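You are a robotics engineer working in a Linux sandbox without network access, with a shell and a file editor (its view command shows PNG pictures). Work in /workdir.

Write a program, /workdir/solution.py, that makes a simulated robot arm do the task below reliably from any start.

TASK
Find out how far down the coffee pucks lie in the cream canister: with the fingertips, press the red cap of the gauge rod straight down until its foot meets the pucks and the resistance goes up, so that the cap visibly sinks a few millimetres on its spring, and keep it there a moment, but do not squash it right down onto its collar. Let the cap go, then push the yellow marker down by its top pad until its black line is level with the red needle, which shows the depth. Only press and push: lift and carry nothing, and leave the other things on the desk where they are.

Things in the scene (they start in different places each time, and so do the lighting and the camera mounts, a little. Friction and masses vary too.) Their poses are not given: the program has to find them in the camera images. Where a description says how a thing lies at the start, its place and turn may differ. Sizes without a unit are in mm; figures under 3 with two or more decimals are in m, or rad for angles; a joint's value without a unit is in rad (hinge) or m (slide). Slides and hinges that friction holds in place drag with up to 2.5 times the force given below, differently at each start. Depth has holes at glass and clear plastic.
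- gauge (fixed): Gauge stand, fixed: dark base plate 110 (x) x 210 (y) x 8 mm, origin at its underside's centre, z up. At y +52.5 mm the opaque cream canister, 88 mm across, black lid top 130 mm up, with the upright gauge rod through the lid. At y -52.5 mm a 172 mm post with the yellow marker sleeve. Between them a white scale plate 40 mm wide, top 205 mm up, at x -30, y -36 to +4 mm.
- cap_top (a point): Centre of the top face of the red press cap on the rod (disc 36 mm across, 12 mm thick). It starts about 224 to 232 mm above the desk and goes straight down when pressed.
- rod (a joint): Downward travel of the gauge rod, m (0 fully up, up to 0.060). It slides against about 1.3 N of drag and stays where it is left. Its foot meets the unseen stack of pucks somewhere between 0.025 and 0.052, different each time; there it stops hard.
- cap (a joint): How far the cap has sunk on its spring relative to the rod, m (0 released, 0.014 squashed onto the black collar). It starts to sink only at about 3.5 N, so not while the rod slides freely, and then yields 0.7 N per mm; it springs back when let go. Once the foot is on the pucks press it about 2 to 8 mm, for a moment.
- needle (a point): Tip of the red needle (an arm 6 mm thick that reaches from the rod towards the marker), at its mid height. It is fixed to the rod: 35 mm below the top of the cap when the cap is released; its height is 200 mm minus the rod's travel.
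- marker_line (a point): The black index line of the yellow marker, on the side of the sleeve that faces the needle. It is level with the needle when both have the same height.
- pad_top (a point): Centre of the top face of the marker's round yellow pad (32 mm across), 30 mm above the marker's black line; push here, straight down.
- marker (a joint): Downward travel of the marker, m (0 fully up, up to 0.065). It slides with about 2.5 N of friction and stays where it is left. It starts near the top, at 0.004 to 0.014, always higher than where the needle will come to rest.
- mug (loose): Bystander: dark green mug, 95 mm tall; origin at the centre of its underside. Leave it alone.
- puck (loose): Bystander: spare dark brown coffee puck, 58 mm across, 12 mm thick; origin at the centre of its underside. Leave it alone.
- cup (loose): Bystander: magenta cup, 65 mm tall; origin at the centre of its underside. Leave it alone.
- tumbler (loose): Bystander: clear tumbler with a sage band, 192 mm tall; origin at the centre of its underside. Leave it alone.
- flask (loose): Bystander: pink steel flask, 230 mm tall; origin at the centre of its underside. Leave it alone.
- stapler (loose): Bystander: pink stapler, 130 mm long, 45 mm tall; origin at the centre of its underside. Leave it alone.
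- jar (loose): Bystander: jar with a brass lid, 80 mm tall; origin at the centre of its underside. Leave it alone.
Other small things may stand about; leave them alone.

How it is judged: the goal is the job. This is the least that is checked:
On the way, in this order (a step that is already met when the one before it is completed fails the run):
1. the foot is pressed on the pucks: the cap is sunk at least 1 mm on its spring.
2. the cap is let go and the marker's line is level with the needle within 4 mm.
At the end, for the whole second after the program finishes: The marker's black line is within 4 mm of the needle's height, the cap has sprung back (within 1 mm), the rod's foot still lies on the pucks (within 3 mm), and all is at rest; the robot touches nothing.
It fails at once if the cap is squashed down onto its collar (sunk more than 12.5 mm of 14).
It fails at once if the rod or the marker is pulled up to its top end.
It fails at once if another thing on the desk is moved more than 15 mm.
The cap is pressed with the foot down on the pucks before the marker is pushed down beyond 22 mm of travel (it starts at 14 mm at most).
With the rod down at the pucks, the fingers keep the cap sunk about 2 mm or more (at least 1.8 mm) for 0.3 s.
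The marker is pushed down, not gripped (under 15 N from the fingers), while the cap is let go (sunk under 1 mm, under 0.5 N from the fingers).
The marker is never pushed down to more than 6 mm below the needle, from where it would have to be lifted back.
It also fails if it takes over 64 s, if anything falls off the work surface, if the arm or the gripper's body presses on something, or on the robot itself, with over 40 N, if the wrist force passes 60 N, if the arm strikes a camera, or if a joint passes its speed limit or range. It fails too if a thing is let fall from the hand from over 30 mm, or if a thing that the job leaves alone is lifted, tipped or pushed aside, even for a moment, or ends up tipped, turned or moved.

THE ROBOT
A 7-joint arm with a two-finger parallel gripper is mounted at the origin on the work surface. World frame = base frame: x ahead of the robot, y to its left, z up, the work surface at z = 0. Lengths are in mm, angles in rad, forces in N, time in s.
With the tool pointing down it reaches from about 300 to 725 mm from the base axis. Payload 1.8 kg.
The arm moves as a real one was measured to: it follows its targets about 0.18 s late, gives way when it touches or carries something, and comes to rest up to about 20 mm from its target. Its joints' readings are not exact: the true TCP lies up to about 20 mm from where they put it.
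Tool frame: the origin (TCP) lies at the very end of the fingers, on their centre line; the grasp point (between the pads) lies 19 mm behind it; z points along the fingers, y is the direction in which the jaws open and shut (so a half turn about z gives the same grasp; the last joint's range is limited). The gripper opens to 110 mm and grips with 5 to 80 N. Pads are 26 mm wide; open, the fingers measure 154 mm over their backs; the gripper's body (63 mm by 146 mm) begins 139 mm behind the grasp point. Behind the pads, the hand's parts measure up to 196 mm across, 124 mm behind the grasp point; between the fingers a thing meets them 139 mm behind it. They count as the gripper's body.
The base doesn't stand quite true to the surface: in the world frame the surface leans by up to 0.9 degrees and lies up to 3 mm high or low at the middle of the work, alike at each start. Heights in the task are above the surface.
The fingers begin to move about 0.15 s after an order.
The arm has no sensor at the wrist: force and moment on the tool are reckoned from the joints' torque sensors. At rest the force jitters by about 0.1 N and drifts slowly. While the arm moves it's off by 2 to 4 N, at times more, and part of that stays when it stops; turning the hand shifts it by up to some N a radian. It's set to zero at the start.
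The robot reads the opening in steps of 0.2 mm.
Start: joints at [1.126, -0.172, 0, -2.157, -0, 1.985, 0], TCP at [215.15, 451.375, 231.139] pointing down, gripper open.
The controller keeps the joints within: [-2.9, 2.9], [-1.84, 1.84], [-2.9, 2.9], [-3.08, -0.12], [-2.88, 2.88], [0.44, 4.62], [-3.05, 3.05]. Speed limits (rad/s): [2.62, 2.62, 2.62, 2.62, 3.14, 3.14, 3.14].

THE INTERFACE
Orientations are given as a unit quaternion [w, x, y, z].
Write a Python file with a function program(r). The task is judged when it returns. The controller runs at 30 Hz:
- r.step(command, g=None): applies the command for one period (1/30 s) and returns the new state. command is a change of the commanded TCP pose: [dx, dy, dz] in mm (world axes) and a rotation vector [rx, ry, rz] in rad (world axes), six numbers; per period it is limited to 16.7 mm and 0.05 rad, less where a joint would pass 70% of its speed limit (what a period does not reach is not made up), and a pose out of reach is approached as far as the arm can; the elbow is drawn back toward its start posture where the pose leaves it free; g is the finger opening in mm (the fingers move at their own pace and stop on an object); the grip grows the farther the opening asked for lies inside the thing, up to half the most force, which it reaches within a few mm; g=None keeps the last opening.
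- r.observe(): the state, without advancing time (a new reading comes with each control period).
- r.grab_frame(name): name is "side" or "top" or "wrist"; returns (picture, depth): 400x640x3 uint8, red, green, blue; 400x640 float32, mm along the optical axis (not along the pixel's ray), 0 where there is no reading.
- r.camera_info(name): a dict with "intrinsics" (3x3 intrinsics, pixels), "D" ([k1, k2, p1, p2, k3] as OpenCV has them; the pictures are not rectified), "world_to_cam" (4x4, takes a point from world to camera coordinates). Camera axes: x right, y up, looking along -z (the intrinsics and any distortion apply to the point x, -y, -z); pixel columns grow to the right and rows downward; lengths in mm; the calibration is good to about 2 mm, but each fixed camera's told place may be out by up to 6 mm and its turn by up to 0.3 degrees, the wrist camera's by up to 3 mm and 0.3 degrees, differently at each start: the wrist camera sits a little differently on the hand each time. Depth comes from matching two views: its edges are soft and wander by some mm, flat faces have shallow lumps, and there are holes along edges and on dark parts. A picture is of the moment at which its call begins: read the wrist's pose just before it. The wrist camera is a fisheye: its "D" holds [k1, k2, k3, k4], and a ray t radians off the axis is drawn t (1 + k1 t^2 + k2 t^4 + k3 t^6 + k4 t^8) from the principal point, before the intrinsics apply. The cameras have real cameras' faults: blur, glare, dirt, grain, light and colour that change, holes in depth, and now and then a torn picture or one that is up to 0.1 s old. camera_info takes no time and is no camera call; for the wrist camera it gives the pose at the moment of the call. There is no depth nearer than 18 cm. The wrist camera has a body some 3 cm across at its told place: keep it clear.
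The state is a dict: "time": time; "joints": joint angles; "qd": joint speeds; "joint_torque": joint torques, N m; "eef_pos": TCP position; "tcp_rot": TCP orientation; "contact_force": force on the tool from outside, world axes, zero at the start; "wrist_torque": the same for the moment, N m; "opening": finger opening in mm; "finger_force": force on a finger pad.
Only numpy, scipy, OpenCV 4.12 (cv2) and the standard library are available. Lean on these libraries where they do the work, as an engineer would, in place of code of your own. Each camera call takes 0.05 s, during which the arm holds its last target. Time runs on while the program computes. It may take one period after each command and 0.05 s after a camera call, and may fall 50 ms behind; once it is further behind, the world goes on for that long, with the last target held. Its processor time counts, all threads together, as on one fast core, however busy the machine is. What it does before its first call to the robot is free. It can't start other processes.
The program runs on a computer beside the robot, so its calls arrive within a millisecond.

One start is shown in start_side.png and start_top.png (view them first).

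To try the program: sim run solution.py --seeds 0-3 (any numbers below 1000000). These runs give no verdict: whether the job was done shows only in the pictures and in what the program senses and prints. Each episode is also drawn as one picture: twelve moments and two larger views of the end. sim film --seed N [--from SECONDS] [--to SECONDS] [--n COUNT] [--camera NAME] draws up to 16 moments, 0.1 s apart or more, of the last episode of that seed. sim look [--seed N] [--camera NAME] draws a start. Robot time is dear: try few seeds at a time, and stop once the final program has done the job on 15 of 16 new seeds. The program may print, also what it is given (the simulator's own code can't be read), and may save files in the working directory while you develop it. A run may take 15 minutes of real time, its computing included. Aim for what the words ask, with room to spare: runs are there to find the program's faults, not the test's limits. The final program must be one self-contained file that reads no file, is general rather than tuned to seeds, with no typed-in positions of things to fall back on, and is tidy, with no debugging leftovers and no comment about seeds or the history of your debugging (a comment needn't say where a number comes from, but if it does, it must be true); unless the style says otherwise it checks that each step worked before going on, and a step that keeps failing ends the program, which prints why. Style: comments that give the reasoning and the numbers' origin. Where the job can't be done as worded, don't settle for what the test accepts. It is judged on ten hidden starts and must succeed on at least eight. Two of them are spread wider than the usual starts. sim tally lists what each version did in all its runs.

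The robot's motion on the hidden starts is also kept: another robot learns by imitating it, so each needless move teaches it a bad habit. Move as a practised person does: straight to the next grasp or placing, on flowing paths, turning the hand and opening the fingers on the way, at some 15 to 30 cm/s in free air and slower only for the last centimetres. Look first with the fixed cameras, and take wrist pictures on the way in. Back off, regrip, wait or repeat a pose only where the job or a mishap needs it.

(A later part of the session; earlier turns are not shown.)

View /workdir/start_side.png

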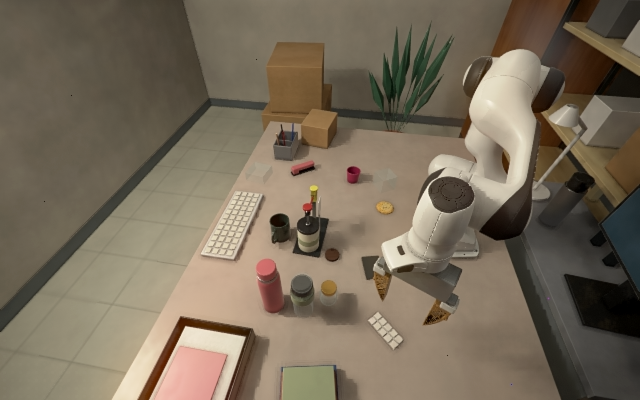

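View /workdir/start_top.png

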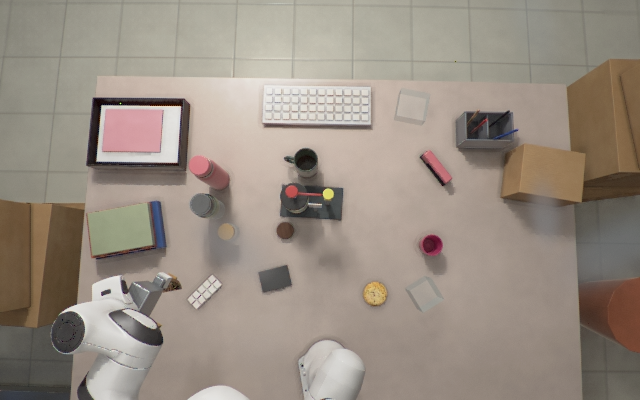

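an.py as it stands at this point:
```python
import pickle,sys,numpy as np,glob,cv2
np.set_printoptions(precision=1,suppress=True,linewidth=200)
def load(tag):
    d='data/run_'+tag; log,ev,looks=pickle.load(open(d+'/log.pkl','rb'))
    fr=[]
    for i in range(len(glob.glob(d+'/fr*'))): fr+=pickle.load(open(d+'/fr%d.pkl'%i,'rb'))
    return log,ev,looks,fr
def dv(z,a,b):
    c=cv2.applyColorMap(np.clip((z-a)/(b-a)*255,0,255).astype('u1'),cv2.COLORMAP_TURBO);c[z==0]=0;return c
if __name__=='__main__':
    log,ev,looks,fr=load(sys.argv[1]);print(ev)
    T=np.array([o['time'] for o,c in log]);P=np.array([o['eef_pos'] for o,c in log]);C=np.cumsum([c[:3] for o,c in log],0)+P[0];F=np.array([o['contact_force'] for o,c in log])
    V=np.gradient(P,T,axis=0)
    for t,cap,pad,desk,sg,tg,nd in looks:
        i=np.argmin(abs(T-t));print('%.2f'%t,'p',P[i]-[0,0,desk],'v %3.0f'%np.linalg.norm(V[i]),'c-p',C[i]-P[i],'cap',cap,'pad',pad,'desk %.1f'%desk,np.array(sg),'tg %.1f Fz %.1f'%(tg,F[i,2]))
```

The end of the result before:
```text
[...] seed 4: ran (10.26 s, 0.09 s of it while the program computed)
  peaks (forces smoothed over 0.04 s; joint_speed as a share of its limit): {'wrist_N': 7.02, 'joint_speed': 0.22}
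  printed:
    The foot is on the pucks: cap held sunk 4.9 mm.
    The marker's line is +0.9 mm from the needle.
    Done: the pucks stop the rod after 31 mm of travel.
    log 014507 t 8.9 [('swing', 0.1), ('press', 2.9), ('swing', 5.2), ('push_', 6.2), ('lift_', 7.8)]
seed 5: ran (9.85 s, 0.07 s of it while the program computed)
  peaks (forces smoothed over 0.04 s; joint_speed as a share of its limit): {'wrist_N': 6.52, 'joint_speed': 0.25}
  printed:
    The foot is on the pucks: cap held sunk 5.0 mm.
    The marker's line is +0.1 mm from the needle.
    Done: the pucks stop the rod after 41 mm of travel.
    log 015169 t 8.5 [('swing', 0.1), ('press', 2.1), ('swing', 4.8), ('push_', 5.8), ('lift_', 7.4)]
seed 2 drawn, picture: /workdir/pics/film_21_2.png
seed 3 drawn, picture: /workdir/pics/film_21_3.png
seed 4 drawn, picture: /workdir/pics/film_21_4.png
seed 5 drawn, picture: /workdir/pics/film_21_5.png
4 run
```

```bash
cd /workdir; cat > pl.py <<'E'
from an import *
tags=sys.argv[1:];img=np.full((330*len(tags),1700,3),255,'u1')
for k,t in enumerate(tags):
    d='data/run_'+t; log,ev,looks=pickle.load(open(d+'/log.pkl','rb'));E={}
    for n,tt in ev:E.setdefault(n,[]).append(tt)
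    T=np.array([o['time'] for o,c in log]);P=np.array([o['eef_pos'] for o,c in log]);V=np.linalg.norm(np.gradient(P,T,axis=0),axis=1)
    L=[l for l in looks if l[4] is not None];tl=np.array([l[0] for l in L]);H=P[:,2]-np.interp(T,tl,[l[3] for l in L])
    cap=L[np.searchsorted(tl,E['press_cap'][0])][1];pad=L[np.searchsorted(tl,E['push_marker'][0])][2];y0=330*k+320
    def pl(x,y,c):cv2.polylines(img,[np.c_[x,y].astype('i4')],0,c,1,cv2.LINE_AA)
    for g in (0,100,200,300):pl([0,1000],[y0-g]*2,(210,210,210))
    pl(T*95,y0-V,(0,0,0));pl(T*95,y0-(H-150)*1.5,(255,0,0))
    sink=np.array([l[5]-l[4][2] for l in L]);pl(tl*95,y0-np.clip(sink*20,0,300)*(tl<E['swing'][1]+.6),(0,0,255))
    e=(pad-cap)[:2];e/=np.linalg.norm(e);a=(P[:,:2]-cap[:2])@e;b=(P[:,:2]-cap[:2])@[-e[1],e[0]];m=a>-150
    pl(1350+a[m]*1.8,y0-(H[m]-150)*1.8,(255,0,0));pl(1350+np.array([-18,18])*1.8,[y0-(cap[2]-150)*1.8]*2,(0,0,255));pl(1350+np.array([89,121])*1.8,[y0-(pad[2]-150)*1.8]*2,(0,180,200))
    i=np.argmax((H<cap[2]+1)&(T>1.5));j=np.argmax((H<pad[2]+1)&(T>E['push_marker'][0]-.2));s=np.linalg.norm(P[:,:2]-P[0,:2],axis=1)
    pm=(T>T[i])&(T<E['swing'][1]+.3);qm=(T>T[j])&(T<E['lift_off'][0]+.3)
    w=(tl>T[i])&(tl<E['swing'][1]+.6)
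    print(t,'cap off %.1f %.1f v%.0f max %.1f'%(a[i],b[i],V[i],np.hypot(a,b)[pm].max()),'pad off %.1f %.1f v%.0f max %.1f'%(a[j]-105,b[j],V[j],np.hypot(a-105,b)[qm].max()),'min h in transit %.0f'%H[(s>90)&(np.hypot(a,b)>100)&(T<E['press_cap'][0])].min(),'sink max %.1f, >2 for %.2f s'%(sink[w].max(),np.ptp(tl[w&(sink>2)])),'tg %.1f'%L[-1][5],'vend %.0f'%V[-1],'maxgap %.2f'%np.max([l[0]-l[4][0] for l in L]))
cv2.imwrite('pics/w.png',img)
E
python3 pl.py 031095 047778 014507 015169
```

View /workdir/pics/w.png

View /workdir/pics/film_21_5.png

```text
031095 cap off -0.1 1.7 v24 max 2.1 pad off -2.0 -3.6 v36 max 4.0 min h in transit 303 sink max 4.8, >2 for 0.93 s tg 33.0 vend 3 maxgap 0.00
047778 cap off -0.5 4.3 v30 max 4.9 pad off 1.8 3.6 v50 max 4.6 min h in transit 293 sink max 5.4, >2 for 0.93 s tg 31.2 vend 4 maxgap 0.00
014507 cap off -2.9 3.3 v17 max 4.7 pad off -0.1 -0.9 v17 max 1.0 min h in transit 297 sink max 4.9, >2 for 1.05 s tg 34.5 vend 3 maxgap 0.12
015169 cap off -0.2 7.2 v8 max 7.3 pad off 3.4 -3.8 v31 max 5.2 min h in transit 312 sink max 5.0, >2 for 0.93 s tg 34.0 vend 4 maxgap 0.00
```

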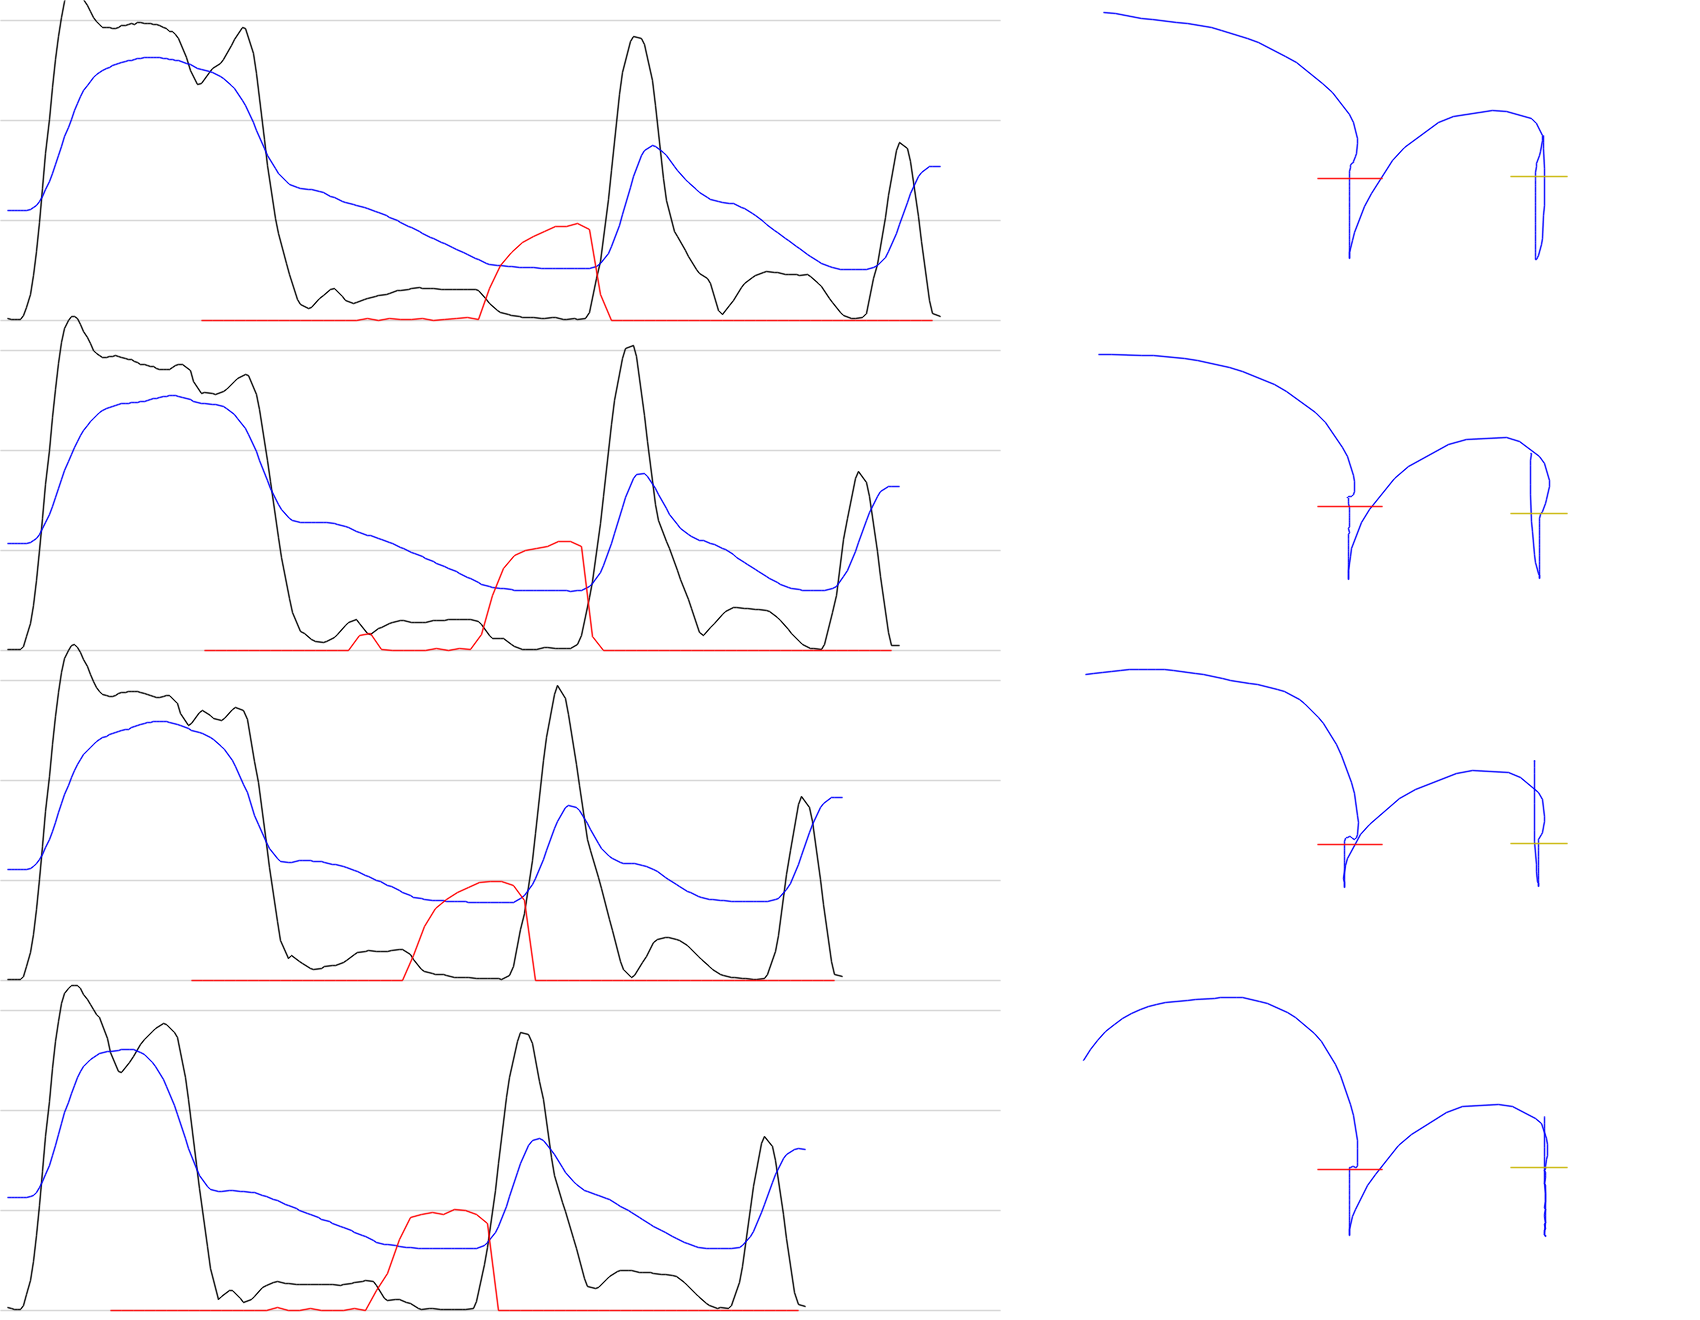

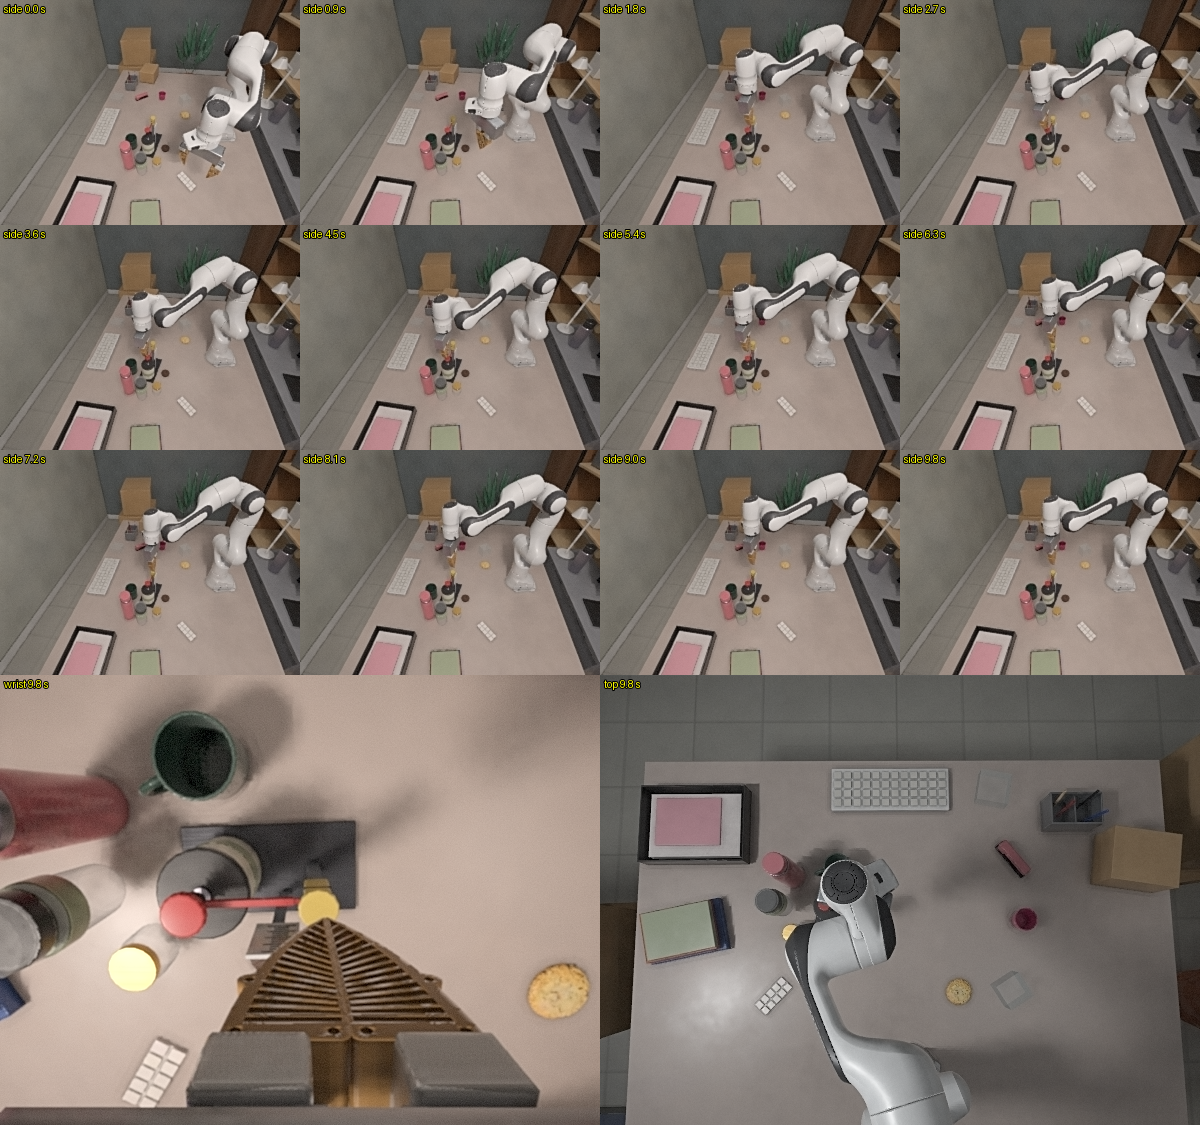

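```bash
cd /workdir; for t in 015169 014507 047778; do python3 an.py $t | awk '$1+0>1.3 && $1+0<3.7' | cut -c1-140; echo; done
```

```text
1.40 p [393.5 307.7 323.6] v 253 c-p [ 49.  -33.4  -5.3] cap [498.1 229.  228.1] pad [478.  126.  228.9] desk 3.7 [  1.4 195.9 127.6] tg 32.
1.52 p [417.  288.8 320.2] v 271 c-p [ 48.7 -33.1 -13.9] cap [498.1 228.7 228.1] pad [477.9 125.2 228.9] desk 3.8 [  1.5 195.7 124.5] tg 32.
1.63 p [440.2 268.2 312.6] v 281 c-p [ 44.7 -28.5 -26.2] cap [498.  227.1 228.1] pad [477.8 124.4 228.9] desk 3.8 [  1.6 195.9 116.7] tg 32.
1.75 p [463.6 249.  299.3] v 285 c-p [ 34.8 -21.  -39.4] cap [497.8 226.6 228.1] pad [477.7 123.5 228.9] desk 3.8 [  1.8 195.9 103.2] tg 32.
1.87 p [484.9 233.5 280.5] v 272 c-p [ 18.9  -9.  -34.6] cap [497.7 225.7 228.1] pad [477.2 122.9 228.8] desk 3.9 [  1.9 195.8  84.3] tg 32.
1.98 p [499.8 223.2 258. ] v 210 c-p [  5.7   0.2 -21.1] cap [497.7 225.7 228.1] pad [477.2 121.7 228.8] desk 4.0 [  2.  195.8  61.7] tg 32.
2.10 p [505.8 219.5 239.9] v 121 c-p [-1.2  4.9 -6.6] cap [497.7 225.7 228.1] pad [477.2 121.7 228.8] desk 4.2 [  2.1 195.8  43.7] tg 32.0 F
2.22 p [506.5 219.7 230.3] v  42 c-p [-3.9  6.2  2.6] cap [497.7 225.7 228.1] pad [477.2 121.7 228.8] desk 4.5 [  2.2 195.7  34.5] tg 32.0 F
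2.33 p [506.1 220.9 229.3] v  13 c-p [-4.9  6.1  2.6] cap [497.7 225.7 228.1] pad [477.2 121.7 228.8] desk 4.5 [  2.3 195.1  34.2] tg 32.0 F
2.45 p [505.3 222.8 229.6] v  19 c-p [-4.1  4.1 -1.1] cap [497.7 225.7 228.1] pad [477.2 121.7 228.8] desk 4.5 [  2.5 195.3  34.3] tg 32.0 F
2.57 p [504.7 224.4 229.1] v   8 c-p [-3.6  2.5 -4.1] cap [497.7 225.7 228.1] pad [477.2 121.7 228.8] desk 4.5 [  2.6 195.1  34. ] tg 32.0 F
2.68 p [504.8 224.2 228. ] v  14 c-p [-3.7  2.7 -6.6] cap [497.7 225.7 228.1] pad [477.2 121.7 228.8] desk 4.5 [  2.7 194.1  33.9] tg 32.0 F
2.80 p [504.8 224.4 225.8] v  25 c-p [-3.6  2.6 -7.8] cap [497.7 225.7 228.1] pad [477.2 121.7 228.8] desk 4.5 [  2.8 191.7  34. ] tg 32.0 F
2.92 p [504.8 224.3 222.7] v  28 c-p [-3.6  2.6 -8.2] cap [497.7 225.7 228.1] pad [477.2 121.7 228.8] desk 4.5 [  2.9 188.8  33.9] tg 34.0 F
3.03 p [504.7 224.4 219.6] v  27 c-p [-3.6  2.6 -8.6] cap [497.7 225.7 228.1] pad [477.2 121.7 228.8] desk 4.5 [  3.  185.5  34.1] tg 34.0 F
3.15 p [504.7 224.3 216.5] v  25 c-p [-3.5  2.6 -9.1] cap [497.7 225.7 228.1] pad [477.2 121.7 228.8] desk 4.5 [  3.1 182.5  34. ] tg 34.0 F
3.27 p [504.6 224.4 213.6] v  25 c-p [-3.5  2.5 -9.7] cap [497.7 225.7 228.1] pad [477.2 121.7 228.8] desk 4.6 [  3.3 179.6  34. ] tg 34.0 F
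3.38 p [504.6 224.3 210.6] v  25 c-p [ -3.4   2.6 -10.2] cap [497.7 225.7 228.1] pad [477.2 121.7 228.8] desk 4.6 [  3.4 176.6  34.1] tg 34.
3.50 p [504.5 224.4 207.8] v  25 c-p [ -3.4   2.5 -10.9] cap [497.7 225.7 228.1] pad [477.2 121.7 228.8] desk 4.6 [  3.5 173.7  34.1] tg 34.
3.62 p [504.5 224.4 205. ] v  25 c-p [ -3.3   2.5 -11.6] cap [497.7 225.7 228.1] pad [477.2 121.7 228.8] desk 4.6 [  3.6 170.7  34.2] tg 34.

1.78 p [447.2 176.2 322. ] v 285 c-p [ 39.  -40.7  -0.9] cap [590.  15. 228.] pad [551. -78. 228.] desk 4.6 None tg 32.0 Fz 0.5
1.90 p [466.9 150.  319.5] v 267 c-p [ 40.1 -38.7   0.2] cap [590.  15. 228.] pad [568.3 -86.2 225.8] desk 4.6 None tg 32.0 Fz 0.5
2.02 p [484.9 126.7 316.7] v 256 c-p [ 42.8 -39.4  -1.6] cap [605.4  10.1 225.4] pad [567.9 -86.7 225.8] desk 4.7 [  2.  193.3 123.1] tg 32.
2.13 p [503.5 102.8 314.1] v 269 c-p [ 47.3 -36.4  -6.3] cap [605.2   9.9 225.4] pad [567.5 -87.2 225.9] desk 4.8 [  2.1 193.3 120.5] tg 32.
2.25 p [522.9  79.1 310. ] v 262 c-p [ 49.7 -34.1 -12.2] cap [605.1   9.6 225.4] pad [567.4 -87.6 225.8] desk 4.9 [  2.2 193.2 116.4] tg 32.
2.37 p [543.7  58.5 303.4] v 261 c-p [ 48.1 -34.1 -20.7] cap [605.2   9.1 225.4] pad [567.5 -88.  225.9] desk 4.9 [  2.2 193.2 116.4] tg 32.
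2.48 p [564.8  38.7 292.2] v 273 c-p [ 38.3 -27.  -30.3] cap [605.1   8.6 225.4] pad [567.4 -88.9 225.9] desk 5.0 [  2.5 193.3  98.3] tg 32.
2.60 p [583.6  20.1 275. ] v 261 c-p [ 25.5 -12.1 -26.5] cap [604.4   6.7 225.4] pad [567.1 -90.5 225.8] desk 5.3 [  2.6 193.   81.2] tg 32.
2.72 p [596.    7.6 253.8] v 197 c-p [ 16.   -1.6 -14. ] cap [604.4   6.7 225.4] pad [565.8 -91.2 225.8] desk 5.7 [  2.7 193.4  59.9] tg 32.
2.83 p [602.2   2.7 237.4] v 112 c-p [11.2  3.7 -1.8] cap [604.4   6.7 225.4] pad [565.8 -91.2 225.8] desk 6.0 [  2.8 193.2  43.9] tg 32.0 F
2.95 p [604.8   2.4 229.1] v  40 c-p [8.9 5.2 6.8] cap [604.4   6.7 225.4] pad [565.8 -91.2 225.8] desk 6.3 [  3.  193.1  35.8] tg 32.0 Fz -
3.07 p [606.    4.3 228.5] v  25 c-p [7.6 4.2 3.9] cap [604.4   6.7 225.4] pad [565.8 -91.2 225.8] desk 6.3 [  3.1 193.1  35.3] tg 32.0 Fz 0
3.18 p [607.2   6.2 229.5] v  16 c-p [ 6.   2.9 -0.7] cap [604.4   6.7 225.4] pad [565.8 -91.2 225.8] desk 6.3 [  3.2 193.2  36.4] tg 32.0 F
3.30 p [607.4   7.5 229.2] v  11 c-p [ 5.1  1.7 -3.9] cap [604.4   6.7 225.4] pad [565.8 -91.2 225.8] desk 6.3 [  3.3 193.1  36.1] tg 32.0 F
3.42 p [608.2   8.1 228.5] v  13 c-p [ 3.6  0.9 -6.6] cap [604.4   6.7 225.4] pad [565.8 -91.2 225.8] desk 6.3 [  3.4 193.2  35.3] tg 32.0 F
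3.53 p [608.5   8.2 226.8] v  14 c-p [ 2.4  0.4 -8.4] cap [604.4   6.7 225.4] pad [565.8 -91.2 225.8] desk 6.3 [  3.5 192.2  34.5] tg 32.0 F
3.65 p [608.5   8.1 225. ] v  20 c-p [  2.4   0.5 -10.1] cap [604.4   6.7 225.4] pad [565.8 -91.2 225.8] desk 6.3 [  3.6 190.5  34.5] tg 32.

1.92 p [454.9 132.2 318.7] v 286 c-p [ 38.6 -42.3  -1.3] cap [601.2 -40.7 229.7] pad [ 599. -141.  228.] desk 7.4 None tg 32.0 Fz -2.3
2.03 p [473.1 104.6 316. ] v 268 c-p [ 42.3 -38.    2.8] cap [600.9 -40.9 229.7] pad [ 599. -141.  228.] desk 7.5 None tg 32.0 Fz -3.1
2.15 p [490.5  80.9 314. ] v 258 c-p [ 45.3 -38.8   1.9] cap [600.6 -41.2 229.7] pad [ 607.8 -144.3  225.7] desk 7.6 [  2.1 197.5 116.3] tg 
2.27 p [509.9  58.3 313.6] v 256 c-p [ 45.3 -40.9  -4. ] cap [600.6 -41.4 229.7] pad [ 608.  -145.6  225.7] desk 7.7 [  2.3 197.4 115.8] tg 
2.38 p [528.9  35.7 311.1] v 261 c-p [ 45.  -42.4 -11.1] cap [600.6 -41.6 229.7] pad [ 607.8 -146.9  225.7] desk 7.8 [  2.4 197.6 113. ] tg 
2.50 p [547.6  11.8 304.7] v 272 c-p [ 43.2 -40.7 -20.6] cap [599.3 -42.4 229.7] pad [ 607.8 -147.6  225.7] desk 8.1 [  2.5 197.6 106.6] tg 
2.62 p [566.  -11.8 293.7] v 274 c-p [ 31.7 -27.7 -27.2] cap [599.3 -43.4 229.7] pad [ 607.8 -148.2  225.7] desk 8.3 [  2.6 197.4  95.7] tg 
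2.73 p [581.6 -32.3 276.7] v 240 c-p [ 21.  -11.2 -23.2] cap [599.3 -44.1 229.7] pad [ 607.  -148.9  225.7] desk 8.5 [  2.7 197.5  78.4] tg 
2.85 p [590.7 -43.8 257.5] v 169 c-p [ 14.6  -0.6 -12. ] cap [598.3 -44.8 229.7] pad [ 606.8 -149.4  225.7] desk 8.8 [  2.9 197.5  59.4] tg 
2.97 p [595.6 -47.5 243.5] v  93 c-p [10.5  3.1 -2.2] cap [598.3 -44.8 229.7] pad [ 606.8 -149.4  225.7] desk 9.2 [  3.  197.5  45.5] tg 32.
3.08 p [598.3 -46.8 236.4] v  38 c-p [8.4 3.2 4.7] cap [598.3 -44.8 229.7] pad [ 606.8 -149.4  225.7] desk 9.5 [  3.1 197.5  38.8] tg 32.0 F
3.20 p [599.  -44.8 235.1] v  16 c-p [7.7 1.6 2.5] cap [598.3 -44.8 229.7] pad [ 606.8 -149.4  225.7] desk 9.5 [  3.2 197.6  37.5] tg 32.0 F
3.32 p [599.9 -43.7 235.1] v   9 c-p [ 6.7  0.5 -1. ] cap [598.3 -44.8 229.7] pad [ 606.8 -149.4  225.7] desk 9.6 [  3.3 197.6  37.5] tg 32.
3.43 p [600.6 -43.4 234.8] v   8 c-p [ 5.5 -0.  -4.2] cap [598.3 -44.8 229.7] pad [ 606.8 -149.4  225.7] desk 9.6 [  3.4 197.6  37.2] tg 32.
3.55 p [601.5 -43.6 234. ] v  16 c-p [ 4.  -0.2 -6.9] cap [598.3 -44.8 229.7] pad [ 606.8 -149.4  225.7] desk 9.6 [  3.5 197.7  36.3] tg 32.
3.67 p [602.4 -43.9 231.6] v  28 c-p [ 2.4 -0.1 -8.1] cap [598.3 -44.8 229.7] pad [ 606.8 -149.4  225.7] desk 9.6 [  3.7 197.5  34.1] tg 32.
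```

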